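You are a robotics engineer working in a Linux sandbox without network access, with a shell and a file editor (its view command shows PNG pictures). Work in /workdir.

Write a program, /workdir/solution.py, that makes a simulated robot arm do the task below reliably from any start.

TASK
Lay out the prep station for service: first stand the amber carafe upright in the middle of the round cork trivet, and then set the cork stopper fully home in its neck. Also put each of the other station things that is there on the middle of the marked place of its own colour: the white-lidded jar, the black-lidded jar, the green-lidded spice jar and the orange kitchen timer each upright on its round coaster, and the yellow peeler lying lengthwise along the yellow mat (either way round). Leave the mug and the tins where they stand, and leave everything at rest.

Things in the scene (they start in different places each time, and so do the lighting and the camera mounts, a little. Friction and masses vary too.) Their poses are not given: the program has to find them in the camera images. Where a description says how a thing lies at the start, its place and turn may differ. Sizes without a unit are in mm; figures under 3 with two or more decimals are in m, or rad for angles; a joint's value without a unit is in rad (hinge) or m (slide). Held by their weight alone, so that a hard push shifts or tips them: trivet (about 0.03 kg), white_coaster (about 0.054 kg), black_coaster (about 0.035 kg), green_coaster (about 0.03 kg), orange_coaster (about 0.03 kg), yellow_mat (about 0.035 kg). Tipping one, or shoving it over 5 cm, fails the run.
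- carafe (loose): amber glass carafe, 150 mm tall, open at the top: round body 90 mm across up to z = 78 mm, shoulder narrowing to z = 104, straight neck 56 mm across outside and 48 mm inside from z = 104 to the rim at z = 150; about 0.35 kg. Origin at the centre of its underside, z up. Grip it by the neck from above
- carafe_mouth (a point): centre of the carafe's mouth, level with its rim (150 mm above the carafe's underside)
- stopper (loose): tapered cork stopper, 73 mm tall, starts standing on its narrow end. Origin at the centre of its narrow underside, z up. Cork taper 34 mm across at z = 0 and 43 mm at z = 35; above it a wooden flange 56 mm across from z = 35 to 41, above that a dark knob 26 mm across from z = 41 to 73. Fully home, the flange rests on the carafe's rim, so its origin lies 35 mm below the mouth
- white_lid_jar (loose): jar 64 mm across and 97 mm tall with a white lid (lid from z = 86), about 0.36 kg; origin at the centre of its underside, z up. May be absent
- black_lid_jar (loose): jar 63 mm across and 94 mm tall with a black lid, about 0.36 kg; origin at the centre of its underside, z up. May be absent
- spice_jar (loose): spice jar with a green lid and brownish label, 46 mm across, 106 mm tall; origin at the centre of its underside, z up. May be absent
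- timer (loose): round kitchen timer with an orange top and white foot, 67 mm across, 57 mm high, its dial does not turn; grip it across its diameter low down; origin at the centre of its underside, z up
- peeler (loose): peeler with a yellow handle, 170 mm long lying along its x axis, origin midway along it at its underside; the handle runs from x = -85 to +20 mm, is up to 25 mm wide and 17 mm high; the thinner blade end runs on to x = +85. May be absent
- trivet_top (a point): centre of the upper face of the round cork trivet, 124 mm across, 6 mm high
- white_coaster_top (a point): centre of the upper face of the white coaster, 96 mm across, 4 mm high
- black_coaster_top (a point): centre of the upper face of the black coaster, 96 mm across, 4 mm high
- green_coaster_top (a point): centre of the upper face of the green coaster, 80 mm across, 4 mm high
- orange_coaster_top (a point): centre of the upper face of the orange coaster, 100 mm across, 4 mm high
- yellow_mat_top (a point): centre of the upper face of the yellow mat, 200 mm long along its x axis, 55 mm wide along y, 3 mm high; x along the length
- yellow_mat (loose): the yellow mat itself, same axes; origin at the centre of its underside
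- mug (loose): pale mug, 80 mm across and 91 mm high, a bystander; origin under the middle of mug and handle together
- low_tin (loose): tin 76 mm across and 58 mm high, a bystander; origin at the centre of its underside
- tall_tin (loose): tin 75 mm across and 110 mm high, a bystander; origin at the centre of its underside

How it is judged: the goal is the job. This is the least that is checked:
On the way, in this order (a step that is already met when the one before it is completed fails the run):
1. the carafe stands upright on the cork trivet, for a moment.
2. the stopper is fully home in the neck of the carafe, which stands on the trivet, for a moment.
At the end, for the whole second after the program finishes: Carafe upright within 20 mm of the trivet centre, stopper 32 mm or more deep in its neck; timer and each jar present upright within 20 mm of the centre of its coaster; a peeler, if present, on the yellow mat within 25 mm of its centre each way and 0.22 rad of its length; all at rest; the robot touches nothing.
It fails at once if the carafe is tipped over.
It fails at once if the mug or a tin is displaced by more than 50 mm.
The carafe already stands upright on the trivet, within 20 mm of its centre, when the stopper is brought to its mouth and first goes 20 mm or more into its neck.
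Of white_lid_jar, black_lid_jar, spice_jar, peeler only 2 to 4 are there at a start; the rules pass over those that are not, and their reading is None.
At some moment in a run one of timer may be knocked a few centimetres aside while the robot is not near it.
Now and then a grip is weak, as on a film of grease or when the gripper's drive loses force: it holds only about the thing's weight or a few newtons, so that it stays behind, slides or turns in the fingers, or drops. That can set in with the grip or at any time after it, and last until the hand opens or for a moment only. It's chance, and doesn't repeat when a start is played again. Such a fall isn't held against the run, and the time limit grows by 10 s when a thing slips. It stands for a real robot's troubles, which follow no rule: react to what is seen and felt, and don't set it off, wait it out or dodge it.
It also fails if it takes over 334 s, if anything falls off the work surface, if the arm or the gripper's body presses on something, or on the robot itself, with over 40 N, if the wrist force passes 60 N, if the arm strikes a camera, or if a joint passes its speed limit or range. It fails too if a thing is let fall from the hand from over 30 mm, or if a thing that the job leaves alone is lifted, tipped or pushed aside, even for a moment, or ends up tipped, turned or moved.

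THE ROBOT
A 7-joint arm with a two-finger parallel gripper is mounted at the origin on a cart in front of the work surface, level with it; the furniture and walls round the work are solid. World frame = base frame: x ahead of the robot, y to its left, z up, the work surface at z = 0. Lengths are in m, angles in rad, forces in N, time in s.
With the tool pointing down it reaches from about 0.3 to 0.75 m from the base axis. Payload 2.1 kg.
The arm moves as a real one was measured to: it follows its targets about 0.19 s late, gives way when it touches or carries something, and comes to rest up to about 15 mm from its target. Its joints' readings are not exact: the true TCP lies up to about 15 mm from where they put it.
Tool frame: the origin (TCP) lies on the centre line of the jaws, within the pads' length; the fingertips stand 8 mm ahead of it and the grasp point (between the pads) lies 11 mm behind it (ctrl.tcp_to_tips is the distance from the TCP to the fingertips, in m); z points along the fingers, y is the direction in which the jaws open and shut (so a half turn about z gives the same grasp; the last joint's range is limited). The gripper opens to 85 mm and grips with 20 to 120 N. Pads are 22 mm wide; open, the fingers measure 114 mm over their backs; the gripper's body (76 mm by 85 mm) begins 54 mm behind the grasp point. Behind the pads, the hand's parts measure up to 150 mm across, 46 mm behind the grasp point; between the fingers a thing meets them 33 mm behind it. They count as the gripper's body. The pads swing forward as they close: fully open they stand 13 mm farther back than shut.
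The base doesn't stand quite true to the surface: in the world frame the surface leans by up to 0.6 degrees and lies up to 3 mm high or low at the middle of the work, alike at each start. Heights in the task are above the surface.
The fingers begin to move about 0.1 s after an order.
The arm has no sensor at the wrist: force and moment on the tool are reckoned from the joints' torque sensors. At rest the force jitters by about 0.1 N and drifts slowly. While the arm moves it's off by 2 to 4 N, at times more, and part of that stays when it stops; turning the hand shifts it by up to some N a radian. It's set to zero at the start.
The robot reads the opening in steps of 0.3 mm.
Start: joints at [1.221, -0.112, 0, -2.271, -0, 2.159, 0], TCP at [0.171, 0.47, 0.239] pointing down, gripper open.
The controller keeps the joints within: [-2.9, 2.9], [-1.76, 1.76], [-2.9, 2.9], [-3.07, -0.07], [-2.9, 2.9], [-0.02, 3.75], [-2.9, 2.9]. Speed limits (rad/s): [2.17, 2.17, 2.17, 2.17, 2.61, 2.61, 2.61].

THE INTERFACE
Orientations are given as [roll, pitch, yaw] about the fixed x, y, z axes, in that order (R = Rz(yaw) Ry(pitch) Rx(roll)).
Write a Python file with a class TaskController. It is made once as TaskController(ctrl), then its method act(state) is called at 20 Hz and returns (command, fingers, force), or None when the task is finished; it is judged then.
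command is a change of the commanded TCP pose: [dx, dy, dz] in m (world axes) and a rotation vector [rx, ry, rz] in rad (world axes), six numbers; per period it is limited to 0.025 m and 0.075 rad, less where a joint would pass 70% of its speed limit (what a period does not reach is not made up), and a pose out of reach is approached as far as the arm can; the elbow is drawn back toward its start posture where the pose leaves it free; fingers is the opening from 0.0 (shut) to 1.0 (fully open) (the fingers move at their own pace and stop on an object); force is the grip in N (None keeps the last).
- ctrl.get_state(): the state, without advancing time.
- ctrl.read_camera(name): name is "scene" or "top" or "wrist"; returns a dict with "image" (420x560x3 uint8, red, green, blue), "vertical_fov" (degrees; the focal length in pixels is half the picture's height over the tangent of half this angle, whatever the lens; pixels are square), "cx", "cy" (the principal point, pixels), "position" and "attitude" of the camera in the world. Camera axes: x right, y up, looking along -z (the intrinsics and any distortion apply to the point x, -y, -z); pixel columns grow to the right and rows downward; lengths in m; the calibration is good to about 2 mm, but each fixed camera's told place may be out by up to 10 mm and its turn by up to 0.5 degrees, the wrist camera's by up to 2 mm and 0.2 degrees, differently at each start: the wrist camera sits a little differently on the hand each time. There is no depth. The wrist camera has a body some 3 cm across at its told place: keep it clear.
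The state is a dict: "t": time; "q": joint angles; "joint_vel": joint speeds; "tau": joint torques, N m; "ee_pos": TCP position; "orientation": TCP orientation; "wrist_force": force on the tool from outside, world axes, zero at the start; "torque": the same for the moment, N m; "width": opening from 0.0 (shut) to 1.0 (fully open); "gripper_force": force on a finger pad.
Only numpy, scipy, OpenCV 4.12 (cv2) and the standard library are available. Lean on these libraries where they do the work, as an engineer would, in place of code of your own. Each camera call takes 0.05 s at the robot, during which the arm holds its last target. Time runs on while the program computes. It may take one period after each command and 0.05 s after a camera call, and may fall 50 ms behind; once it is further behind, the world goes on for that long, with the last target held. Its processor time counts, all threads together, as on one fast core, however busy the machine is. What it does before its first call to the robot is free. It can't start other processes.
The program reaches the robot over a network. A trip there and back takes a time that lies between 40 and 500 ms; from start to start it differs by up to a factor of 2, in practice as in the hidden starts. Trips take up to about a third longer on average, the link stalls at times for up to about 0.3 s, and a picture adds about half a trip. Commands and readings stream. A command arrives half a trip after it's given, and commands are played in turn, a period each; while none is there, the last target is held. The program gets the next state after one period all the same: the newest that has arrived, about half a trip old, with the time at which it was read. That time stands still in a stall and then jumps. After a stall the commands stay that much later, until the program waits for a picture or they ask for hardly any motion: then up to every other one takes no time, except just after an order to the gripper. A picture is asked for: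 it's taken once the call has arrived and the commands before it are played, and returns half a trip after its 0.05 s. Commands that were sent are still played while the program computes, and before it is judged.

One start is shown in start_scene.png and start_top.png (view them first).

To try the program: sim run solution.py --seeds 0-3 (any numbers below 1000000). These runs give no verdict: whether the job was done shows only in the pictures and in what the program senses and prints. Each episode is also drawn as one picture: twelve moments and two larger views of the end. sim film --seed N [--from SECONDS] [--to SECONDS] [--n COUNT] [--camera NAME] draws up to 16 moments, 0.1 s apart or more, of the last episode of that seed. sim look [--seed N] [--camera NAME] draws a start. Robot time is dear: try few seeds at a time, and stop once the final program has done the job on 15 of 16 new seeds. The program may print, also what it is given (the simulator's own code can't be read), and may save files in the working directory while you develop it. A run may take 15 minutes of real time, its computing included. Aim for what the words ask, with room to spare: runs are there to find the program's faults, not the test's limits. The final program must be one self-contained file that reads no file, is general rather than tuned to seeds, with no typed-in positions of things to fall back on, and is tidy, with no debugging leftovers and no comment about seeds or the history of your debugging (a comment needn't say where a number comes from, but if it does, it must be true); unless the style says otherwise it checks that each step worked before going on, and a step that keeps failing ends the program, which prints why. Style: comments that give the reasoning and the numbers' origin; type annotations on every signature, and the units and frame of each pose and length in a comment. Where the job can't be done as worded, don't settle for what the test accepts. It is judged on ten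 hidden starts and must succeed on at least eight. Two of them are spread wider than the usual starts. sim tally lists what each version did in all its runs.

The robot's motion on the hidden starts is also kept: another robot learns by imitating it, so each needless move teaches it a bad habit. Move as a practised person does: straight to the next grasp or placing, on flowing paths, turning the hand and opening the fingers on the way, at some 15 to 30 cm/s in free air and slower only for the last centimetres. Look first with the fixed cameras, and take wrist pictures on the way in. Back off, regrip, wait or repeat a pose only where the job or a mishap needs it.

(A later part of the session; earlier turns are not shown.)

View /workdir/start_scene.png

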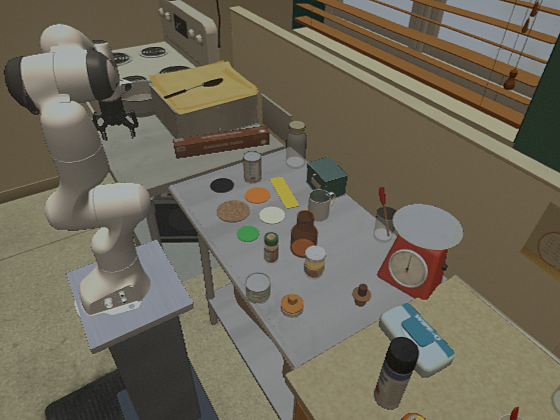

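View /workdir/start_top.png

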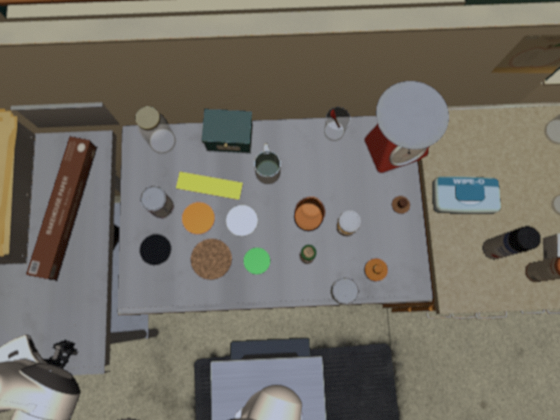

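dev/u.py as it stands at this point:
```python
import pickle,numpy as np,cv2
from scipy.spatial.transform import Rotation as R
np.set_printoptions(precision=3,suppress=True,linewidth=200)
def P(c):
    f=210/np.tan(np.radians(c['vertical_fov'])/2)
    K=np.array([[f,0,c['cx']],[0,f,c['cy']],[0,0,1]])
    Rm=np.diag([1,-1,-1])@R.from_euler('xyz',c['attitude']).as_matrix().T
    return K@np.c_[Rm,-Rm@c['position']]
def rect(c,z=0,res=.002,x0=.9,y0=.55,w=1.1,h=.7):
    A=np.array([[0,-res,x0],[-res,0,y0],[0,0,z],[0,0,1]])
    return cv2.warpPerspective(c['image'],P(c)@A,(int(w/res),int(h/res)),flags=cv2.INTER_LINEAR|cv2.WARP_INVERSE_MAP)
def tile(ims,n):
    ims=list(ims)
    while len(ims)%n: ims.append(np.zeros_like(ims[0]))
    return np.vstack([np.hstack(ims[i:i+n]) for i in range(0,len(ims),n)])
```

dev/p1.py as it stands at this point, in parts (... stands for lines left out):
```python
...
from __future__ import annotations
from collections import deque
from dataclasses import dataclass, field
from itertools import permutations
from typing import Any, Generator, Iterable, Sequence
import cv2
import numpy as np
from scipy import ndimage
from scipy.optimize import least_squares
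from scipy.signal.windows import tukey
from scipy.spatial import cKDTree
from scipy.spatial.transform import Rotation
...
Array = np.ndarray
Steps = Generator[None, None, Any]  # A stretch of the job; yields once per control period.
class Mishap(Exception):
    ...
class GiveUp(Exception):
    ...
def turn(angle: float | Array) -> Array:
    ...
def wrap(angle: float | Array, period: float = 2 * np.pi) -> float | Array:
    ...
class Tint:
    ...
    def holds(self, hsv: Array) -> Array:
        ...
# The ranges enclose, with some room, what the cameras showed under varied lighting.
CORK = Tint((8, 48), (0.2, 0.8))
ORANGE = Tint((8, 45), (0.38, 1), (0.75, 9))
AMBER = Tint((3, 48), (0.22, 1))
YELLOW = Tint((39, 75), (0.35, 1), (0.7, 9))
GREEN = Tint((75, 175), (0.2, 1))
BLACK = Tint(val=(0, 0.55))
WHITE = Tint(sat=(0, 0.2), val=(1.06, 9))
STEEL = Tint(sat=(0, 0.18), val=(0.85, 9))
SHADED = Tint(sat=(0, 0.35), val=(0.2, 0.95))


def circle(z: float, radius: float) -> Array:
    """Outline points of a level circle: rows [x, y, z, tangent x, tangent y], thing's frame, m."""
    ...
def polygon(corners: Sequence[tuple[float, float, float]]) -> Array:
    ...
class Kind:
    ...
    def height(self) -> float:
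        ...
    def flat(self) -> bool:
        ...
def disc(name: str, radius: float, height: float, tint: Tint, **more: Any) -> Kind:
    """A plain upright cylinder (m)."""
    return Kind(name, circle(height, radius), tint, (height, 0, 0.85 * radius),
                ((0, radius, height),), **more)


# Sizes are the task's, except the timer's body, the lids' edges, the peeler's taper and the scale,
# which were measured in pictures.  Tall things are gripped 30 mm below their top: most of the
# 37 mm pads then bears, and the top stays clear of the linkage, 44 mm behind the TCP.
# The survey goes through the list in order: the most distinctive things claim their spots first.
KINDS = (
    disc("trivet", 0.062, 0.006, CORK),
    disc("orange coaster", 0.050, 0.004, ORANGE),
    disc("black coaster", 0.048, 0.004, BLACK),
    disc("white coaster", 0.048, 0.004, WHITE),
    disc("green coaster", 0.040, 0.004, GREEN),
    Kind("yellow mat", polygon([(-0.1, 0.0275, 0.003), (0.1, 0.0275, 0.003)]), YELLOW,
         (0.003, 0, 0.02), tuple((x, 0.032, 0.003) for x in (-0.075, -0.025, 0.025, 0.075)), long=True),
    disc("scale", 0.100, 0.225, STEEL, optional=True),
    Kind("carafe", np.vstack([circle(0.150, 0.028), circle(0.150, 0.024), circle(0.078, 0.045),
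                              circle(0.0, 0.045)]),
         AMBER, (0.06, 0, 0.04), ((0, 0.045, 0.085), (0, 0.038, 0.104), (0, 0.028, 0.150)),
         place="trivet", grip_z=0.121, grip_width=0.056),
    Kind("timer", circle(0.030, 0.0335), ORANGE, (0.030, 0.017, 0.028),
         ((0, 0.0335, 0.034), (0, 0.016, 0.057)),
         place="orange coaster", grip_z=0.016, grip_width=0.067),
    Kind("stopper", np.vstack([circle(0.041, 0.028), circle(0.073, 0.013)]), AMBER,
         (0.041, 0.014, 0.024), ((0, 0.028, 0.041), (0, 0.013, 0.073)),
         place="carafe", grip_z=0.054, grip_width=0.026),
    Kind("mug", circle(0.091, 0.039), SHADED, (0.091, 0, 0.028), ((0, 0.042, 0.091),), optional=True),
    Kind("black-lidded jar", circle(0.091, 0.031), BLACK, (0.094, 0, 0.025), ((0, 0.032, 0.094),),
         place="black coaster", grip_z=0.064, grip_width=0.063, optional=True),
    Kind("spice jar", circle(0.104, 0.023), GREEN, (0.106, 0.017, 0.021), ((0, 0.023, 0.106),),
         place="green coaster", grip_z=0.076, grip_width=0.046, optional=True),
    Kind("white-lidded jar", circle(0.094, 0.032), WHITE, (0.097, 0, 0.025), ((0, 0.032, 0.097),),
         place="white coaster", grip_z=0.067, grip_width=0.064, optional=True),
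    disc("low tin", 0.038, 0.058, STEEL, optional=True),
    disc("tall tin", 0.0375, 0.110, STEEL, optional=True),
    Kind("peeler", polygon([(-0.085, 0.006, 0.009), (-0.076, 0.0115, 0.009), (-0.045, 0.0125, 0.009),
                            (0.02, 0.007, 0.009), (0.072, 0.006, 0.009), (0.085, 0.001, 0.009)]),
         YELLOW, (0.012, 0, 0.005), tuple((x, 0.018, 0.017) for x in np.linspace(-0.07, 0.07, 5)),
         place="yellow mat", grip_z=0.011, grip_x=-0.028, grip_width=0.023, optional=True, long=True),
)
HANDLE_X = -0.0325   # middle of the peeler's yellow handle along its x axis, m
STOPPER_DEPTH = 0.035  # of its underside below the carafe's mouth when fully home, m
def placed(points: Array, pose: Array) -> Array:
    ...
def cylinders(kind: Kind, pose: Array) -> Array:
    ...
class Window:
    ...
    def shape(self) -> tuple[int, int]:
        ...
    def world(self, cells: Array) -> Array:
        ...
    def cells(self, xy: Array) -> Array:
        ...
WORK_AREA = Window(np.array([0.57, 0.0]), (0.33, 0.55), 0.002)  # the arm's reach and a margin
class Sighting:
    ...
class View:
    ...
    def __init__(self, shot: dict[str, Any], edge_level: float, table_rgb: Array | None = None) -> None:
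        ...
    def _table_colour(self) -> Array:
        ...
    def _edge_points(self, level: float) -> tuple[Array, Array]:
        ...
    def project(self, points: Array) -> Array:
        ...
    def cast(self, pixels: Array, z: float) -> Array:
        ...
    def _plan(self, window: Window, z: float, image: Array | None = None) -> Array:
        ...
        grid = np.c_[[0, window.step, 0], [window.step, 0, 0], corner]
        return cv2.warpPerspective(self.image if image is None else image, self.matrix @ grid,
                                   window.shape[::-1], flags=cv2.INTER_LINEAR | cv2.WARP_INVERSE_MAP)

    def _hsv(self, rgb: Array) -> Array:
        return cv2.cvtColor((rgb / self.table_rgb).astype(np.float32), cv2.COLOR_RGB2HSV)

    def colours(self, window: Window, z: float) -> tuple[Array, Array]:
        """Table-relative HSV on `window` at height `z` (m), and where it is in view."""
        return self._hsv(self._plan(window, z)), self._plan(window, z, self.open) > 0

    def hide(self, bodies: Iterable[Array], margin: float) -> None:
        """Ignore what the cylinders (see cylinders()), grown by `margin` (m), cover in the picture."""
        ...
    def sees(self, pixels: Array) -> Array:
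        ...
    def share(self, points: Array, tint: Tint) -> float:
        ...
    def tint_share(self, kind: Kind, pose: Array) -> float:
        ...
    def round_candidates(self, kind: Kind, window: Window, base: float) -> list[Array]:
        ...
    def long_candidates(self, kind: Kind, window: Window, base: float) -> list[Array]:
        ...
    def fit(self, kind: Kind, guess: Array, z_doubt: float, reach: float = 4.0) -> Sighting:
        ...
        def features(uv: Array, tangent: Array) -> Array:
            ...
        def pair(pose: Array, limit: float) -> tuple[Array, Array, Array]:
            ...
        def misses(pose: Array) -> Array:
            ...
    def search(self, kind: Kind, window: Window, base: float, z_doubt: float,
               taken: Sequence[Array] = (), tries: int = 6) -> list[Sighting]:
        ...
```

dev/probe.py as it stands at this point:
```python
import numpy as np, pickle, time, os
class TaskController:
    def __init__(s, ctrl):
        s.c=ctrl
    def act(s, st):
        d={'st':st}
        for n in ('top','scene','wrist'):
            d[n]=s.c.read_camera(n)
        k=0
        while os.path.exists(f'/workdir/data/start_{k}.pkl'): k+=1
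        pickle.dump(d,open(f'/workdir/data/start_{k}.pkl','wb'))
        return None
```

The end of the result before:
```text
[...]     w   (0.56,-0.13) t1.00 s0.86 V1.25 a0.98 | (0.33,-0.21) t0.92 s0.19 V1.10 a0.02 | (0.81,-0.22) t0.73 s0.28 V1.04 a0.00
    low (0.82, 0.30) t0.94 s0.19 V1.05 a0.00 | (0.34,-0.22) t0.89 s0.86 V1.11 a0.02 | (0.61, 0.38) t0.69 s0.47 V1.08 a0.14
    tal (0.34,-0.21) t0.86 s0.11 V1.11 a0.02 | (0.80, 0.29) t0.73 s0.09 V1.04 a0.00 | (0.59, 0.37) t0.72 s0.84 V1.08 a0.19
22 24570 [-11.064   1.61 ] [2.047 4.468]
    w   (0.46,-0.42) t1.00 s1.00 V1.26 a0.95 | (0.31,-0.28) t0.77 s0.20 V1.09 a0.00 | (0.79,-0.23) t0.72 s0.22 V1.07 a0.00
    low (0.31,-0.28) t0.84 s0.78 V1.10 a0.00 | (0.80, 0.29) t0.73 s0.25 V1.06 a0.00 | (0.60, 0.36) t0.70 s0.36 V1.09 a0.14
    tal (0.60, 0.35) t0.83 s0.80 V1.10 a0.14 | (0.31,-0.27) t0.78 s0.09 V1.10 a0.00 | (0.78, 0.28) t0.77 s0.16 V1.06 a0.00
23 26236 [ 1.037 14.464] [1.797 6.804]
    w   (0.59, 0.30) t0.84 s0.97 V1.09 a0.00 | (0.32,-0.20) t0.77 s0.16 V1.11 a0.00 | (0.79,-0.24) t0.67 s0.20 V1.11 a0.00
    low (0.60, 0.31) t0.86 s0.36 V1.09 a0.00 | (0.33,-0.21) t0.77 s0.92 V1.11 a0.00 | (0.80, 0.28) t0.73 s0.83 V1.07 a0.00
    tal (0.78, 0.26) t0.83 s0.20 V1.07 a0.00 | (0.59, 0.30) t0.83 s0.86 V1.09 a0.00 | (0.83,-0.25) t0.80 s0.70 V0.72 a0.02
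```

```bash
cd /workdir; python3 - <<'E'
s=open('dev/p1.py').read()
s=s.replace('''WHITE = Tint(sat=(0, 0.2), val=(1.06, 9))''','''WHITE = Tint(sat=(0, 0.2), val=(1.06, 9))''')
a=s.index('    Kind("mug"');b=s.index('    Kind("peeler"')
s=s[:a]+'''    Kind("mug", circle(0.091, 0.039), SHADED, (0.091, 0, 0.028), ((0, 0.042, 0.091),)),
    disc("low tin", 0.038, 0.058, STEEL),
    disc("tall tin", 0.0375, 0.110, STEEL),
    Kind("black-lidded jar", circle(0.092, 0.031), BLACK, (0.094, 0, 0.025), ((0, 0.032, 0.094),),
         place="black coaster", grip_z=0.064, grip_width=0.063, optional=True),
    Kind("spice jar", circle(0.104, 0.023), GREEN, (0.106, 0.017, 0.021), ((0, 0.023, 0.106),),
         place="green coaster", grip_z=0.076, grip_width=0.046, optional=True),
    Kind("white-lidded jar", circle(0.095, 0.0305), WHITE, (0.097, 0, 0.025), ((0, 0.032, 0.097),),
         place="white coaster", grip_z=0.067, grip_width=0.064, optional=True),
'''+s[b:]
s=s.replace('disc("scale", 0.100, 0.225, STEEL, optional=True)','disc("scale", 0.100, 0.225, STEEL)')
s=s.replace('''    def colours(self''','''    def colours(self''').replace('self._plan(window, z, self.open) > 0','self._plan(window, z, self.open) > 0')
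open('dev/p1.py','w').write(s)
E
cat > dev/p2.py <<'E'


# --------------------------------------------------------------------------------------- the map

@dataclass(eq=False)
class Thing:
    kind: Kind
    pose: Array  # map frame: x, y as the top camera has them, z above the table; m and rad
    done: bool = False
    tries: int = 0

    @property
    def name(self) -> str:
        return self.kind.name


class Station:
    """Where everything is, and how the map's frame relates to the arm's joint readings."""

    def __init__(self, top: View, scene: View) -> None:
        self.things: dict[str, Thing] = {}
        self.scene_shift = np.zeros(4)  # scene camera's pose of a thing minus the top camera's
        self.xy_samples: list[Array] = []  # rows [x, y, weight, dx, dy], arm minus map, m
        self.z_samples: list[Array] = []   # rows [x, y, weight, table's z as the arm reads it], m
        shifts = []
        for kind in KINDS:
            sighting = self._identify(kind, top, scene)
            if sighting is not None:
                self.things[kind.name] = Thing(kind, sighting.pose)
                if kind.flat and not kind.long:
                    again = scene.search(kind, Window(sighting.pose[:2], (0.04, 0.04), 0.003), 0.0, FIXED_Z, tries=1)
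                    shifts += [s.pose - sighting.pose for s in again if s.support > 0.6]
                    self.scene_shift = np.median(shifts, axis=0) if shifts else self.scene_shift
        for kind in KINDS:
            if kind.place and kind.name not in self.things and not kind.optional:
                raise GiveUp(f"the cameras don't show the {kind.name}")
            if kind.place and kind.name in self.things and kind.place not in self.things:
                raise GiveUp(f"the cameras don't show the {kind.place}")
        self.clutter = self._clutter(top)

    def _identify(self, kind: Kind, top: View, scene: View) -> Sighting | None:
        """The top camera's best match.  The scene camera, looking from aside, vouches for its height."""
        taken = [c for t in self.things.values() if t.name != "scale" for c in cylinders(t.kind, t.pose)]
        best, best_score = None, 1.0 if kind.optional else 0.45
        for sighting in top.search(kind, WORK_AREA, 0.0, FIXED_Z, taken):
            if kind.place and np.hypot(*sighting.pose[:2]) > REACH + 0.04:
                continue
            score = sighting.support * top.tint_share(kind, sighting.pose)
            if not kind.flat:
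                score += scene.fit(kind, sighting.pose + self.scene_shift, FIXED_Z).support
            if kind.optional and sighting.support < 0.7:
                continue
            if score > best_score:
                best, best_score = sighting, score
        return best

    def _clutter(self, top: View) -> Array:
        """Cylinders over whatever else stands about: large unexplained patches unlike the table.

        Seen from the top camera things lean away from the robot, so their near sides are right
        when cast on the table.  Apart from the scale's pan they are at most 10 cm high.
        """
        top.hide(np.vstack([cylinders(t.kind, t.pose) for t in self.things.values() if t.name != "scale"]), 0.012)
        window = Window(WORK_AREA.centre, WORK_AREA.half, 0.005)
        hsv, seen = top.colours(window, 0.0)
        odd = ((hsv[..., 1] > 0.45) | (hsv[..., 2] < 0.5)) & seen
        odd = cv2.morphologyEx(odd.astype(np.uint8), cv2.MORPH_OPEN, np.ones((5, 5)))
        contours = cv2.findContours(odd, cv2.RETR_EXTERNAL, cv2.CHAIN_APPROX_NONE)[0]
        rows = [[*xy, 0.002, 0.0, 0.10] for c in contours for xy in window.world(c[::3, 0, ::-1])]
        if "mug" in self.things:  # Its handle is the brightest spot around it.
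            around = placed(circle(0.08, 0.058)[:, :3], self.things["mug"].pose)
            u, v = np.rint(top.project(around)).astype(int).T
            rows.append([*around[top.image[v, u].min(axis=1).argmax(), :2], 0.02, 0.0, 0.091])
        return np.reshape(rows, (-1, 5))

    def offset(self, xy: Array) -> Array:
        """Arm's minus map's pose near `xy` (m): the samples, weighted by their nearness."""
        def blend(samples: list[Array], size: int) -> Array:
            if not samples:
                return np.zeros(size)
            rows = np.array(samples)
            weights = rows[:, 2] / (1 + np.sum((rows[:, :2] - xy) ** 2, axis=1) / 0.15 ** 2) ** 2
            return np.average(rows[:, 3:], axis=0, weights=weights)
        return np.r_[blend(self.xy_samples, 2), blend(self.z_samples, 1), 0.0]

    def for_arm(self, pose: Array) -> Array:
        """A pose on the map as the arm would read it."""
        return pose + self.offset(pose[:2])

    def note_table(self, xy: Array, z: float, doubt: float) -> None:
        """Record that the arm reads the table near `xy` at height `z`, give or take `doubt` (m)."""
        self.z_samples.append(np.r_[xy, doubt ** -2, z])

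    def note_seen(self, thing: Thing, seen: Array, unmoved: bool) -> None:
        """Record the wrist camera's pose of a thing; if it hasn't moved, the map was what erred."""
        if unmoved:
            self.xy_samples.append(np.r_[thing.pose[:2], 1.0, (seen - thing.pose)[:2]])
        thing.pose = np.r_[(seen - self.offset(seen[:2]))[:2], thing.pose[2], seen[3]]

    def goal(self, thing: Thing) -> Array:
        """The pose (map frame) that the thing is to have."""
        place = self.things[thing.kind.place]
        sunk = STOPPER_DEPTH if thing.name == "stopper" else 0.0
        return place.pose + [0, 0, place.kind.height - sunk, 0]

    def obstacles(self, without: Iterable[Thing] = ()) -> Array:
        """Cylinders of all that stands up from the table, as the arm would read them."""
        rows = [cylinders(t.kind, self.for_arm(t.pose)) for t in self.things.values()
                if not t.kind.flat and t not in without]
        shift = self.offset(WORK_AREA.centre)
        return np.vstack(rows + [self.clutter + [shift[0], shift[1], 0, 0, shift[2]]])


# ---------------------------------------------------------------------------------------- moving

PERIOD = 0.05       # s
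OPENING = 0.085     # m, of the gripper at its widest
REACH = 0.76        # m from the base axis, with the tool pointing down
CRUISE = 0.26       # m/s across the table
CLIMB = 0.20        # m/s up and down in free air
TURN_RATE = 1.1     # rad/s; with the base's own turning, still below what joint 7 is allowed
RAMP = 0.45         # s to get up to speed
CREEP = 0.025       # m/s toward a touch: some 8 mm are commanded before it is reported
SIDE_ROOM = 0.022   # m beside things passed: the map's error plus the arm's while moving
HEAD_ROOM = 0.022   # m above them
FIXED_Z = 1e-4      # m: a doubt so small that a fit leaves the height alone


def hand_parts(opening: float) -> Array:
    """The hand as upright cylinders [x, y, radius, bottom, top] about the TCP, m, for yaw 0."""
    half = opening / 2
    sides = [(0, half + 0.005, 0.012, -0.008, 0.04),  # pad
             (0, half + 0.014, 0.019, 0.032, 0.07),   # finger joint, 150 mm across when open
             (0, 0.050, 0.020, 0.065, 0.11)]          # outer link
    return np.array(sides + [(x, -y, *rest) for x, y, *rest in sides] + [
        (0, 0, 0.045, 0.063, 0.16),             # body
        (-0.070, 0.013, 0.020, 0.115, 0.16),    # wrist camera
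        (0, 0, 0.050, 0.160, 0.35),             # the arm's last link
        (0.040, -0.040, 0.040, 0.160, 0.22)])   # and the handle on it


def gaps(parts: Array, hands: Array, obstacles: Array) -> Array:
    """Level distances (m), [hand pose, part, obstacle], between the parts and the obstacles."""
    xy = np.einsum("mij,nj->mni", turn(hands[:, 3]), parts[:, :2]) + hands[:, None, :2]
    distance = np.hypot(xy[..., :1] - obstacles[:, 0], xy[..., 1:] - obstacles[:, 1])
    return distance - parts[:, 2:3] - obstacles[:, 2]


def room(parts: Array, hands: Array, obstacles: Array) -> Array:
    """For each hand pose, the least gap (m) between a part and an obstacle that rises to its level."""
    level = obstacles[:, 4] + 0.008 > hands[:, 2, None, None] + parts[:, 3:4]
    return np.where(level, gaps(parts, hands, obstacles), 1.0).min(axis=(1, 2))


def stroke(seconds_at_speed: float) -> Array:
    """Progress 0..1, period by period, of a smooth move that would take this long at full speed."""
    ramp = min(RAMP, np.sqrt(RAMP * seconds_at_speed))  # A short move never gets up to speed.
    duration = max(seconds_at_speed + RAMP if ramp == RAMP else 2 * ramp, 3 * PERIOD)
    speed = tukey(int(np.ceil(duration / PERIOD)) + 1, min(2 * RAMP / duration, 1.0))[1:-1]
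    return np.cumsum(speed) / speed.sum()


def elbow_bend(hands: Array) -> Array:
    """Angle (rad) between upper arm and forearm for these hand poses, from the arm's link lengths."""
    upper, fore = 0.3266, 0.3928
    span = np.hypot(np.hypot(hands[:, 0], hands[:, 1]) - 0.088, hands[:, 2] - 0.061)
    return np.arccos(np.clip((span ** 2 - upper ** 2 - fore ** 2) / (2 * upper * fore), -1, 1))


def plan_travel(start: Array, goal: Array, parts: Array, obstacles: Array, lowest: float,
                rise: float, height_cost: float) -> Array:
    """Hand poses, one a period, from `start` to `goal`: up, across and down, run into one another.

    The path clears the obstacles, stays above the TCP height `lowest` (m) and doesn't leave the
    start before it has risen by `rise` (m).  It bows sideways where that pays, a metre of height
    counting as `height_cost` seconds.  It ends still sinking, so that the approach flows on.
    """
    delta = goal - start
    distance = np.hypot(*delta[:2])
    sideways = np.array([-delta[1], delta[0]]) / max(distance, 1e-6)
    options = []
    for bow in np.array([0, -0.08, 0.08, -0.16, 0.16, -0.25, 0.25]) * distance:
        length = np.hypot(distance, 2.3 * bow)  # near enough that of a shallow sine arch
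        u = stroke(max(length / CRUISE, abs(delta[3]) / TURN_RATE))
        path = start + np.outer(u, delta)
        path[:, :2] += np.outer(bow * np.sin(np.pi * u), sideways)
        radius = np.hypot(path[:, 0], path[:, 1])
        if bow and (path[:, 0].min() < min(start[0], goal[0], 0.37) - 0.002
                    or radius.max() > max(radius[0], radius[-1], 0.70) + 0.002):
            continue  # It would leave the table or stretch the arm.
        over = obstacles[:, 4] + HEAD_ROOM - parts[:, 3:4]
        need = np.where(gaps(parts, path, obstacles) < SIDE_ROOM, over, lowest).max(axis=(1, 2), initial=lowest)
        options.append((len(u) * PERIOD + height_cost * max(need.max(), goal[2]) + abs(bow), u, path, need))
    _, u, path, need = min(options, key=lambda option: option[0])

    # The first and last few mm across need no height of their own.
    moved, left = u * max(distance, 0.07 * abs(delta[3])), (1 - u) * max(distance, 0.07 * abs(delta[3]))
    need = np.where(moved < 0.003, start[2], np.maximum(need, start[2] + rise * (moved < 0.02) - (moved >= 0.02)))
    peak = max(need.max(), goal[2] + 0.012, start[2])
    up = start[2] + (peak - start[2]) * stroke((peak - start[2]) / CLIMB)
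    drop = peak - goal[2] + 0.03
    down = drop * stroke(drop / CLIMB)

    def at(profile: Array, ticks: Array, before: float) -> Array:
        return np.r_[before, profile][np.clip(ticks + 1, 0, len(profile))]

    ticks = np.arange(len(u))
    lead = next(n for n in range(len(up) + 1) if np.all(at(up, ticks + n, start[2]) >= need - 1e-6))
    arrival = int(np.argmax(left < 0.006))
    clock = np.arange(-lead, len(u) + len(up) + len(down))
    for sink in range(len(u) + len(up)):
        z = at(up, clock + lead, start[2]) - at(down, clock - sink, 0.0)
        across = z[lead:lead + len(u)]
        if across[arrival] >= goal[2] and np.all(across[:arrival + 1] >= need[:arrival + 1] - 1e-3):
            break
    hands = np.vstack([start, path])[np.clip(clock + 1, 0, len(u))]
    hands[:, 2] = z
    hands = hands[:np.argmax((clock >= arrival) & (z <= goal[2] + 0.004) & (np.gradient(z) <= 0)) + 1]

    # Near full stretch the elbow must turn fast; slow down there, or the controller drops motion.
    hands = np.vstack([start, hands])
    periods = np.maximum(np.abs(np.diff(elbow_bend(hands))) / (1.25 * PERIOD), 1.0)
    times = np.r_[0, np.cumsum(periods)]
    even = np.linspace(0, times[-1], int(np.ceil(times[-1] - 1e-6)) + 1)[1:]
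    return np.transpose([np.interp(even, times, column) for column in hands.T])


class Arm:
    """Turns a wanted hand pose into commands, and trims out the arm's standing error."""

    def __init__(self, state: dict[str, Any]) -> None:
        self.state = state
        self.wanted = self.pose.copy()  # hand pose, m and rad
        self.trim = np.zeros(6)         # added to the wanted x, y, z (m), yaw and two tilts (rad)
        self.sent = (self.wanted[:3].copy(), self.attitude(self.wanted[3]))
        self.history: deque[tuple[float, Array]] = deque(maxlen=14)
        self.touching = False           # While it touches, the error is not the arm's.
        self.opening = OPENING          # m
        self.force = 40.0               # N

    @staticmethod
    def attitude(yaw: float) -> Rotation:
        return Rotation.from_euler("xyz", [np.pi, 0, yaw])

    @property
    def pose(self) -> Array:
        """The hand's pose as last read, m and rad."""
        return np.r_[self.state["ee_pos"], self.state["orientation"][2]]

    @property
    def width(self) -> float:
        """The opening as last read, m."""
        return self.state["width"] * OPENING

    def _update_trim(self) -> None:
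        """Integrate how far the reading lies outside what was wanted about 0.3 s before it.

        That is the arm's lag plus a network trip.  Fast travel has errors of its own and is left out.
        """
        now = self.state["t"]
        past = [pose for t, pose in self.history if t >= now - 0.42]
        older = [pose for t, pose in self.history if t <= now - 0.22]
        past = np.array([pose for t, pose in self.history if now - 0.42 <= t <= now - 0.22] + older[-1:])
        if self.touching or not len(past) or np.ptp(past[:, :2], axis=0).max() > 0.008:
            return
        read = self.pose
        read[3] = past[-1, 3] + wrap(read[3] - past[-1, 3])
        error = np.clip(read, past.min(axis=0), past.max(axis=0)) - read
        axis = Rotation.from_euler("xyz", self.state["orientation"]).apply([0, 0, 1])
        self.trim += 0.09 * np.r_[np.clip(error, -0.01, 0.01), -axis[1], axis[0]]

    def command(self) -> tuple[Array, float, float]:
        self._update_trim()
        self.history.append((self.state["t"], self.wanted.copy()))
        position = self.wanted[:3] + self.trim[:3]
        attitude = Rotation.from_rotvec([*self.trim[4:], 0]) * self.attitude(self.wanted[3] + self.trim[3])
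        move, spin = position - self.sent[0], (attitude * self.sent[1].inv()).as_rotvec()
        move *= min(1.0, 0.024 / max(np.linalg.norm(move), 1e-9))
        spin *= min(1.0, 0.072 / max(np.linalg.norm(spin), 1e-9))
        self.sent = (self.sent[0] + move, Rotation.from_rotvec(spin) * self.sent[1])
        return np.r_[move, spin], self.opening / OPENING, self.force


# --------------------------------------------------------------------------------------- the job

FINGER_ROOM = 0.021  # m that the jaws open beyond a thing's width
EDGE_LEVELS = {"top": 10.0, "scene": 14.0, "wrist": 14.0}  # Canny thresholds, above each one's noise


@dataclass
class Load:
    """The thing in the hand."""
    thing: Thing
    hang: Array   # its pose relative to the hand's at yaw 0, m and rad
    width: float  # the opening when it was gripped, m

    def pose(self, hand: Array) -> Array:
        return np.r_[placed(self.hang[:3], hand), hand[3] + self.hang[3]]

    def hand_for(self, pose: Array, yaw: float) -> Array:
        """The hand pose, at this yaw, that brings the thing to `pose`."""
        return np.r_[pose[:3] - placed(self.hang[:3], np.r_[0, 0, 0, yaw]), yaw]


class TaskController:
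    def __init__(self, ctrl: Any) -> None:
        self.ctrl = ctrl
        self.arm: Arm | None = None
        self.load: Load | None = None
        self.wrist_rgb: Array | None = None
        self.steps = self.job()

    def act(self, state: dict[str, Any]) -> tuple[Array, float, float] | None:
        self.arm = self.arm or Arm(state)
        self.arm.state = state
        try:
            next(self.steps)
        except StopIteration:
            return None
        return self.arm.command()

    def say(self, text: str) -> None:
        print(f"{self.arm.state['t']:6.1f} s  {text}")

    # ---- the order of work

    def job(self) -> Steps:
        try:
            self.survey()
            while (thing := self.next_thing()) is not None:
                thing.tries += 1
                if thing.tries > 4:
                    raise GiveUp(f"the {thing.name} is still not in place after 4 tries")
                try:
                    yield from self.pick(thing)
                    yield from self.put(thing)
                except Mishap as mishap:
                    self.say(f"{thing.name}: {mishap}")
                    yield from self.recover(thing)
            yield from self.rise(0.09)
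            self.say("the station is laid out")
        except GiveUp as reason:
            self.say(f"giving up: {reason}")

    def survey(self) -> None:
        shots = {name: self.ctrl.read_camera(name) for name in ("top", "scene", "wrist")}
        # The arm is still, so this is the moment to learn where the wrist camera is told to sit.
        tool = Rotation.from_euler("xyz", self.arm.state["orientation"])
        camera = Rotation.from_euler("xyz", shots["wrist"]["attitude"])
        self.tcp_in_camera = camera.inv().apply(self.arm.state["ee_pos"] - shots["wrist"]["position"])
        self.tool_in_camera = camera.inv() * tool
        self.station = Station(*(View(shots[name], EDGE_LEVELS[name]) for name in ("top", "scene")))
        self.say("to be placed: " + ", ".join(t.name for t in self.station.things.values() if t.kind.place))

    def next_thing(self) -> Thing | None:
        """Carafe, then stopper; then the order that leaves the hand most room on the shortest way."""
        things = self.station.things
        for name in ("carafe", "stopper"):
            if not things[name].done:
                return things[name]
        todo = [t for t in things.values() if t.kind.place and not t.done]
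        if len(todo) < 2:
            return todo[0] if todo else None
        spots = {(t, done): self.station.for_arm(self.station.goal(t) if done else t.pose)
                 for t in todo for done in (False, True)}
        fixed = self.station.obstacles(without=todo)
        rooms = {}  # (thing, at its goal?, other thing or None, that at its goal?) -> room for each yaw
        for (thing, done), pose in spots.items():
            hands, parts = self.grasps(thing.kind, pose), hand_parts(self.jaws(thing.kind))
            rooms[thing, done, None, False] = room(parts, hands, fixed)
            for (other, other_done), other_pose in spots.items():
                rooms[thing, done, other, other_done] = room(parts, hands, cylinders(other.kind, other_pose))
        costs: dict[tuple[Thing, frozenset[Thing]], float] = {}

        def crowding(thing: Thing, before: frozenset[Thing]) -> float:
            if (thing, before) not in costs:
                best = [np.min([rooms[thing, done, None, False]] + [
                    rooms[thing, done, t, t in before] for t in todo if t is not thing], axis=0).max()
                    for done in (False, True)]
                costs[thing, before] = 60 * sum(max(0.0, 0.015 - gap) for gap in best)
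            return costs[thing, before]

        def cost(order: tuple[Thing, ...]) -> float:
            """In metres of empty travel.  The timer, liable to be knocked, is best done late."""
            starts = [self.arm.wanted] + [spots[t, True] for t in order[:-1]]
            return sum(np.hypot(*(spots[t, False] - start)[:2]) + crowding(t, frozenset(order[:i]))
                       + 0.15 * (t.name == "timer") * (len(order) - i)
                       for i, (t, start) in enumerate(zip(order, starts)))

        return min(permutations(todo), key=cost)[0]

    # ---- choosing how to hold the hand

    @staticmethod
    def jaws(kind: Kind) -> float:
        """The opening (m) with which to come down over the thing and to let it go."""
        return min(kind.grip_width + FINGER_ROOM, OPENING)

    @staticmethod
    def grasps(kind: Kind, pose: Array) -> Array:
        """The hand poses that grip a thing at `pose`, within joint 7's range (2.9 rad less a margin)."""
        bearing = np.arctan2(pose[1], pose[0])
        if kind.long:
            turns = wrap(pose[3] - bearing + np.array([0, np.pi]))
            turns = turns[np.abs(turns) < 2.5]
        else:
            turns = np.linspace(-2.1, 2.1, 43)
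        spot = placed(np.array([kind.grip_x, 0, kind.grip_z]), pose)
        return np.c_[np.tile(spot, (len(turns), 1)), bearing + turns]

    def best_hand(self, hands: Array, opening: float, thing: Thing) -> Array:
        """Of these hand poses the one with room enough that takes the least turning."""
        without = [thing] + ([self.station.things["carafe"]] if thing.name == "stopper" and self.load else [])
        gap = room(hand_parts(opening), hands, self.station.obstacles(without))
        from_bearing = hands[:, 3] - np.arctan2(hands[:, 1], hands[:, 0])
        cost = (100 * np.maximum(0.028 - gap, 0) + 300 * np.maximum(0.008 - gap, 0)
                + 0.5 * np.abs(hands[:, 3] - self.arm.wanted[3]) + 0.2 * from_bearing ** 2)
        self.gap = gap[cost.argmin()]
        return hands[cost.argmin()].copy()

    # ---- looking

    def wrist_view(self) -> tuple[View, Array]:
        """A wrist picture with the hand masked out, and the hand's pose when it was taken."""
        view = View(self.ctrl.read_camera("wrist"), EDGE_LEVELS["wrist"], self.wrist_rgb)
        self.wrist_rgb = view.table_rgb  # The first is taken from high up and shows most table.
        yaw = (view.attitude * self.tool_in_camera).as_euler("xyz")[2]
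        hand = np.r_[view.eye + view.attitude.apply(self.tcp_in_camera),
                     self.arm.wanted[3] + wrap(yaw - self.arm.wanted[3])]
        parts = hand_parts(self.arm.width if self.load else self.arm.opening)[:7]
        view.hide(np.c_[placed(parts[:, :3], hand)[:, :2], parts[:, 2], parts[:, 3:] + hand[2]], 0.0)
        return view, hand

    def sight(self, view: View, thing: Thing, spread: float, z_doubt: float) -> Sighting | None:
        """The thing in a wrist picture, within `spread` (m) of where the map has it."""
        guess = self.station.for_arm(thing.pose)
        found = view.search(thing.kind, Window(guess[:2], (spread, spread), 0.0015), guess[2], z_doubt, tries=3)
        self.last = found
        found = [s for s in found if s.support > 0.4 and s.in_view > 0.2
                 and np.hypot(*(s.pose - guess)[:2]) < 1.5 * spread]
        return found[0] if found else None

    # ---- moving

    def tick(self) -> Steps:
        """One period; a load that has left the fingers shows as the jaws closing up."""
        yield
        if self.load and self.arm.width < self.load.width - 0.006:
            raise Mishap("it slipped out of the fingers")

    def travel(self, goal: Array, opening: float | None = None) -> Steps:
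        """Go over to the hand pose `goal`, setting the jaws to `opening` (m) once they are clear."""
        arm, load = self.arm, self.load
        parts = hand_parts(max(arm.opening, opening) if opening else load.width)
        table = self.station.offset(arm.wanted[:2])[2]
        if load:
            parts = np.vstack([parts, cylinders(load.thing.kind, load.hang)])
            # Carried things go round rather than over others: lower, and less to fall on.
            path = plan_travel(arm.wanted, goal, parts, self.station.obstacles([load.thing]),
                               table + 0.035 - load.hang[2], rise=0.03, height_cost=10.0)
        else:
            path = plan_travel(arm.wanted, goal, parts, self.station.obstacles(), table + 0.07, 0.0, 2.0)
        start = arm.wanted
        arm.touching = False
        for pose in path:
            arm.wanted = pose
            if opening and np.hypot(*(pose - start)[:2]) > min(0.08, np.hypot(*(goal - start)[:2]) / 2):
                arm.opening = opening
            yield from self.tick()
        arm.opening = opening or arm.opening

    def rise(self, height: float) -> Steps:
        """Go straight up by `height` (m)."""
        start = self.arm.wanted
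        self.arm.touching = False
        for u in stroke(height / CLIMB):
            self.arm.wanted = start + [0, 0, u * height, 0]
            yield from self.tick()

    def descend(self, goal: Array, speed: float, feel: bool) -> Generator[None, None, bool]:
        """Come down on the hand pose `goal`, lining up first; True if something was touched.

        With `feel`, creep the last mm and on past the goal until the touch comes.
        """
        arm = self.arm
        start, line_up = arm.wanted.copy(), stroke(0.1 + np.hypot(*(goal - arm.wanted)[:2]) / 0.2)
        forces, pace, waited = [], 0.4 * speed, 0
        bottom = goal[2] - (0.003 if feel else 0.0)
        for n in range(200):
            z = arm.wanted[2]
            braking = np.sqrt(CREEP ** 2 + 2 * 0.35 * max(z - goal[2] - (0.005 if feel else 0.001), 0))
            pace = min(pace + 0.6 * PERIOD, speed, braking)
            arm.wanted = start + (goal - start) * line_up[min(n, len(line_up) - 1)]
            arm.wanted[2] = max(z - pace * PERIOD, bottom)
            yield from self.tick()
            forces.append(arm.state["wrist_force"][2])
            height = arm.pose[2] - goal[2]
            arm.touching = feel and height < 0.004
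            # The reading is off by a few N while the arm moves, so judge by its rise.
            if len(forces) > 4 and min(forces[-2:]) - np.median(forces) > (3.0 if arm.touching else 7.0):
                arm.touching = True
                arm.wanted[2] = arm.pose[2] - 0.001
                return True
            waited = waited + 1 if arm.wanted[2] <= bottom else 0
            if not feel and waited and (height < 0.006 and np.hypot(*(arm.pose - goal)[:2]) < 0.004 or waited > 16):
                return False
            if feel and waited > 4:
                if bottom < goal[2] - 0.01:
                    return False
                bottom = goal[2] - 0.025
        return False

    # ---- the steps

    def pick(self, thing: Thing) -> Steps:
        arm, station, kind = self.arm, self.station, thing.kind
        expected = station.for_arm(thing.pose)
        hand = self.best_hand(self.grasps(kind, expected), self.jaws(kind), thing)
        # Look from high enough to see all of it and to line up before the fingers get there.
        yield from self.travel(np.r_[hand[:2], expected[2] + max(kind.height + 0.055, 0.115), hand[3]], self.jaws(kind))
        view, _ = self.wrist_view()
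        sighting = self.sight(view, thing, 0.04, 0.004 if station.z_samples else 0.012)
        if sighting is None:
            raise Mishap("it is not where it was seen")
        seen = sighting.pose
        self.say(f"see {thing.name} {(seen - expected) * 1e3} sup {sighting.support:.2f} vis {sighting.in_view:.2f} gap {self.gap:.3f} off {station.offset(seen[:2]) * 1e3}")
        station.note_seen(thing, seen, unmoved=thing.tries == 1 and thing.name != "timer")
        station.note_table(seen[:2], seen[2] - thing.pose[2], 0.005)
        seen = np.r_[seen[:2], station.for_arm(thing.pose)[2], seen[3]]
        yaw = hand[3] + (wrap(seen[3] - hand[3], np.pi) if kind.long else 0.0)
        hand = np.r_[placed(np.array([kind.grip_x, 0, kind.grip_z]), seen), yaw]
        touched = yield from self.descend(hand, 0.16, feel=False)
        if touched and arm.pose[2] - hand[2] > 0.007:
            raise Mishap("the hand met something on the way down")

        arm.opening, arm.force = 0.0, 60.0
        for _ in range(30):
            before = arm.width
            yield
            if arm.state["gripper_force"] > 1.0 and abs(arm.width - before) < 0.0007:
                break
        self.say(f"gripped w {arm.width * 1e3:.1f} err {(arm.pose - hand) * 1e3} f {arm.state['gripper_force']}")
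        if abs(arm.width - kind.grip_width) > 0.009:
            raise Mishap(f"the jaws closed to {1000 * arm.width:.0f} mm, not on it")
        # The jaws centre it between them, so only its offset along the pads remains.
        along = (turn(-yaw) @ (seen - arm.pose)[:2])[0]
        flip = wrap(seen[3] - yaw) if kind.long else 0.0
        self.load = Load(thing, np.r_[along, 0, seen[2] - arm.pose[2], np.pi * (abs(flip) > np.pi / 2)], arm.width)

    def put(self, thing: Thing) -> Steps:
        arm, station, kind, load = self.arm, self.station, thing.kind, self.load
        place = station.things[kind.place]
        goal = station.for_arm(station.goal(thing))
        bearing = np.arctan2(goal[1], goal[0])
        turns = wrap(goal[3] - bearing + np.array([0, np.pi])) if kind.long else np.linspace(-2.1, 2.1, 43)
        hand = self.best_hand(np.array([load.hand_for(goal, bearing + a) for a in turns if abs(a) < 2.5]),
                              self.jaws(kind), thing)
        hover = 0.05 + STOPPER_DEPTH * (thing.name == "stopper")
        yield from self.travel(hand + [0, 0, hover, 0])

        view, now = self.wrist_view()
        held = view.fit(kind, load.pose(now), 0.02, reach=12.0)
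        self.say(f"held {(held.pose - load.pose(now)) * 1e3} sup {held.support:.2f} vis {held.in_view:.2f}")
        if held.support > 0.4:
            hang = np.r_[turn(-now[3]) @ (held.pose - now)[:2], (held.pose - now)[2:]]
            load.hang = np.r_[hang[:3], hang[3] if kind.long else 0.0]
        view.hide(cylinders(kind, load.pose(now)), 0.002)
        expected = station.for_arm(place.pose)
        sighting = self.sight(view, place, 0.02, 0.002)
        if sighting is not None:
            self.say(f"see {place.name} {(sighting.pose - expected) * 1e3} sup {sighting.support:.2f} vis {sighting.in_view:.2f} gap {self.gap:.3f}")
            station.note_seen(place, sighting.pose, unmoved=place.kind.flat)
        else:
            self.say(f"unseen {place.name} {self.last}")
        goal = station.for_arm(station.goal(thing))
        yaw = hand[3] + (wrap(goal[3] - load.hang[3] - hand[3], np.pi) if kind.long else 0.0)
        hand = load.hand_for(goal, yaw)
        touched = yield from self.descend(hand, 0.08 if thing.name == "stopper" else 0.13, feel=True)
        self.say(f"touch {touched} err {(arm.pose - hand) * 1e3}")
        if not touched or arm.pose[2] - hand[2] > 0.012:
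            raise GiveUp("no touch")
        station.note_table(goal[:2], load.pose(arm.pose)[2] - station.goal(thing)[2], 0.002)
        left = load.pose(arm.pose)
        self.load, arm.opening = None, self.jaws(kind)
        for _ in range(3):
            yield
        view, now = self.wrist_view()
        check = view.fit(kind, left, 0.02, reach=8.0)
        self.say(f"left {(check.pose - left) * 1e3} sup {check.support:.2f} vis {check.in_view:.2f}")
        thing.pose = station.goal(thing)
        station.note_seen(thing, check.pose if check.support > 0.4 else left, unmoved=False)
        thing.done = True

    def recover(self, thing: Thing) -> Steps:
        self.load = None
        self.arm.opening = self.jaws(thing.kind)
        yield from self.rise(0.05)
        for name in ("wrist", "top", "scene"):
            self.ctrl.read_camera(name)
E
cat > dev/wrap.py <<'E'


import pickle as _pk, os as _os, time as _time
np.set_printoptions(precision=1,suppress=True,linewidth=200)
_Base=TaskController
class _Ctrl:
    def __init__(s,c,o): s.c=c; s.o=o; s.tcp_to_tips=c.tcp_to_tips
    def get_state(s): return s.c.get_state()
    def read_camera(s,n):
        d=s.c.read_camera(n); s.o._pics.append(dict(d,name=n,k=len(s.o._log),t=s.o.arm.state['t'],load=s.o.load.thing.name if s.o.load else None)); return d
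class TaskController(_Base):
    def __init__(s,ctrl):
        s._log=[];s._pics=[];s._said=[]
        super().__init__(_Ctrl(ctrl,s))
    def say(s,text):
        s._said.append((len(s._log),text)); super().say(text)
    def _dump(s):
        k=0
        while _os.path.exists(f'/workdir/data/run_{k}.pkl'): k+=1
        _pk.dump((s._log,s._pics,s._said),open(f'/workdir/data/run_{k}.pkl','wb')); print('saved run',k)
    def act(s,st):
        t0=_time.process_time()
        try: r=super().act(st)
        except Exception:
            import traceback; print(traceback.format_exc()); r=None
        if r is None: s._dump(); return None
        s._log.append(dict(st=st,want=s.arm.wanted.copy(),trim=s.arm.trim.copy(),cmd=r,cpu=_time.process_time()-t0,load=s.load.thing.name if s.load else None))
        return r
E
cat dev/p1.py dev/p2.py > solution.py; cat solution.py dev/wrap.py > dev/dbg.py
cat > dev/t3.py <<'E'
from u import *
import sys,time; sys.path.insert(0,'/workdir')
from solution import *
ims=[]
for k in range(24):
    d=pickle.load(open(f'data/start_{k}.pkl','rb'));t0=time.time();v=View(d['top'],10);s=Station(v,View(d['scene'],14))
    print(k,round(time.time()-t0,2),len(s.clutter),[n[:5] for n,t in s.things.items() if t.kind.optional],[k.name for k in KINDS if not k.optional and k.name not in s.things])
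    im=rect(d['top']).copy()
    px=lambda xy:(int((.55-xy[1])/.002),int((.9-xy[0])/.002))
    for c in s.obstacles(): cv2.circle(im,px(c),int(c[2]/.002),(255,0,255))
    for n,t in s.things.items(): cv2.putText(im,n[:7],px(t.pose),0,.4,(0,255,255))
    ims.append(im)
cv2.imwrite('m.png',tile(ims[:12],3)[...,::-1])
cv2.imwrite('m2.png',tile(ims[12:],3)[...,::-1])
E
python3 dev/t3.py
```

View /workdir/m2.png

```text
0 0.92 91 ['black', 'white'] []
1 0.87 102 ['black', 'spice', 'white', 'peele'] []
2 0.87 115 ['black', 'spice', 'white', 'peele'] []
3 0.81 116 ['black', 'spice', 'white'] []
4 0.84 102 ['black', 'white'] []
5 0.83 128 ['black', 'white', 'peele'] []
6 0.76 94 ['peele'] []
7 0.82 111 ['black', 'peele'] []
8 0.82 122 ['black', 'white'] []
9 0.83 116 ['black', 'white'] []
10 0.92 56 ['black', 'spice', 'white', 'peele'] []
11 0.87 126 ['black', 'spice', 'white', 'peele'] []
12 0.85 110 ['black', 'spice', 'white', 'peele'] []
13 0.81 78 ['black', 'white', 'peele'] []
14 0.92 89 ['black', 'white'] []
15 0.88 85 ['black', 'spice', 'white', 'peele'] []
16 0.84 128 ['black', 'white', 'peele'] []
17 0.85 91 ['black', 'spice', 'white', 'peele'] []
18 0.93 108 ['black', 'spice', 'white', 'peele'] []
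19 0.94 97 ['black', 'spice', 'white', 'peele'] []
20 0.85 43 ['black', 'white'] []
21 0.82 67 ['black', 'spice', 'white'] []
22 0.87 111 ['black', 'spice', 'white', 'peele'] []
23 0.85 101 ['black', 'spice', 'peele'] []
```

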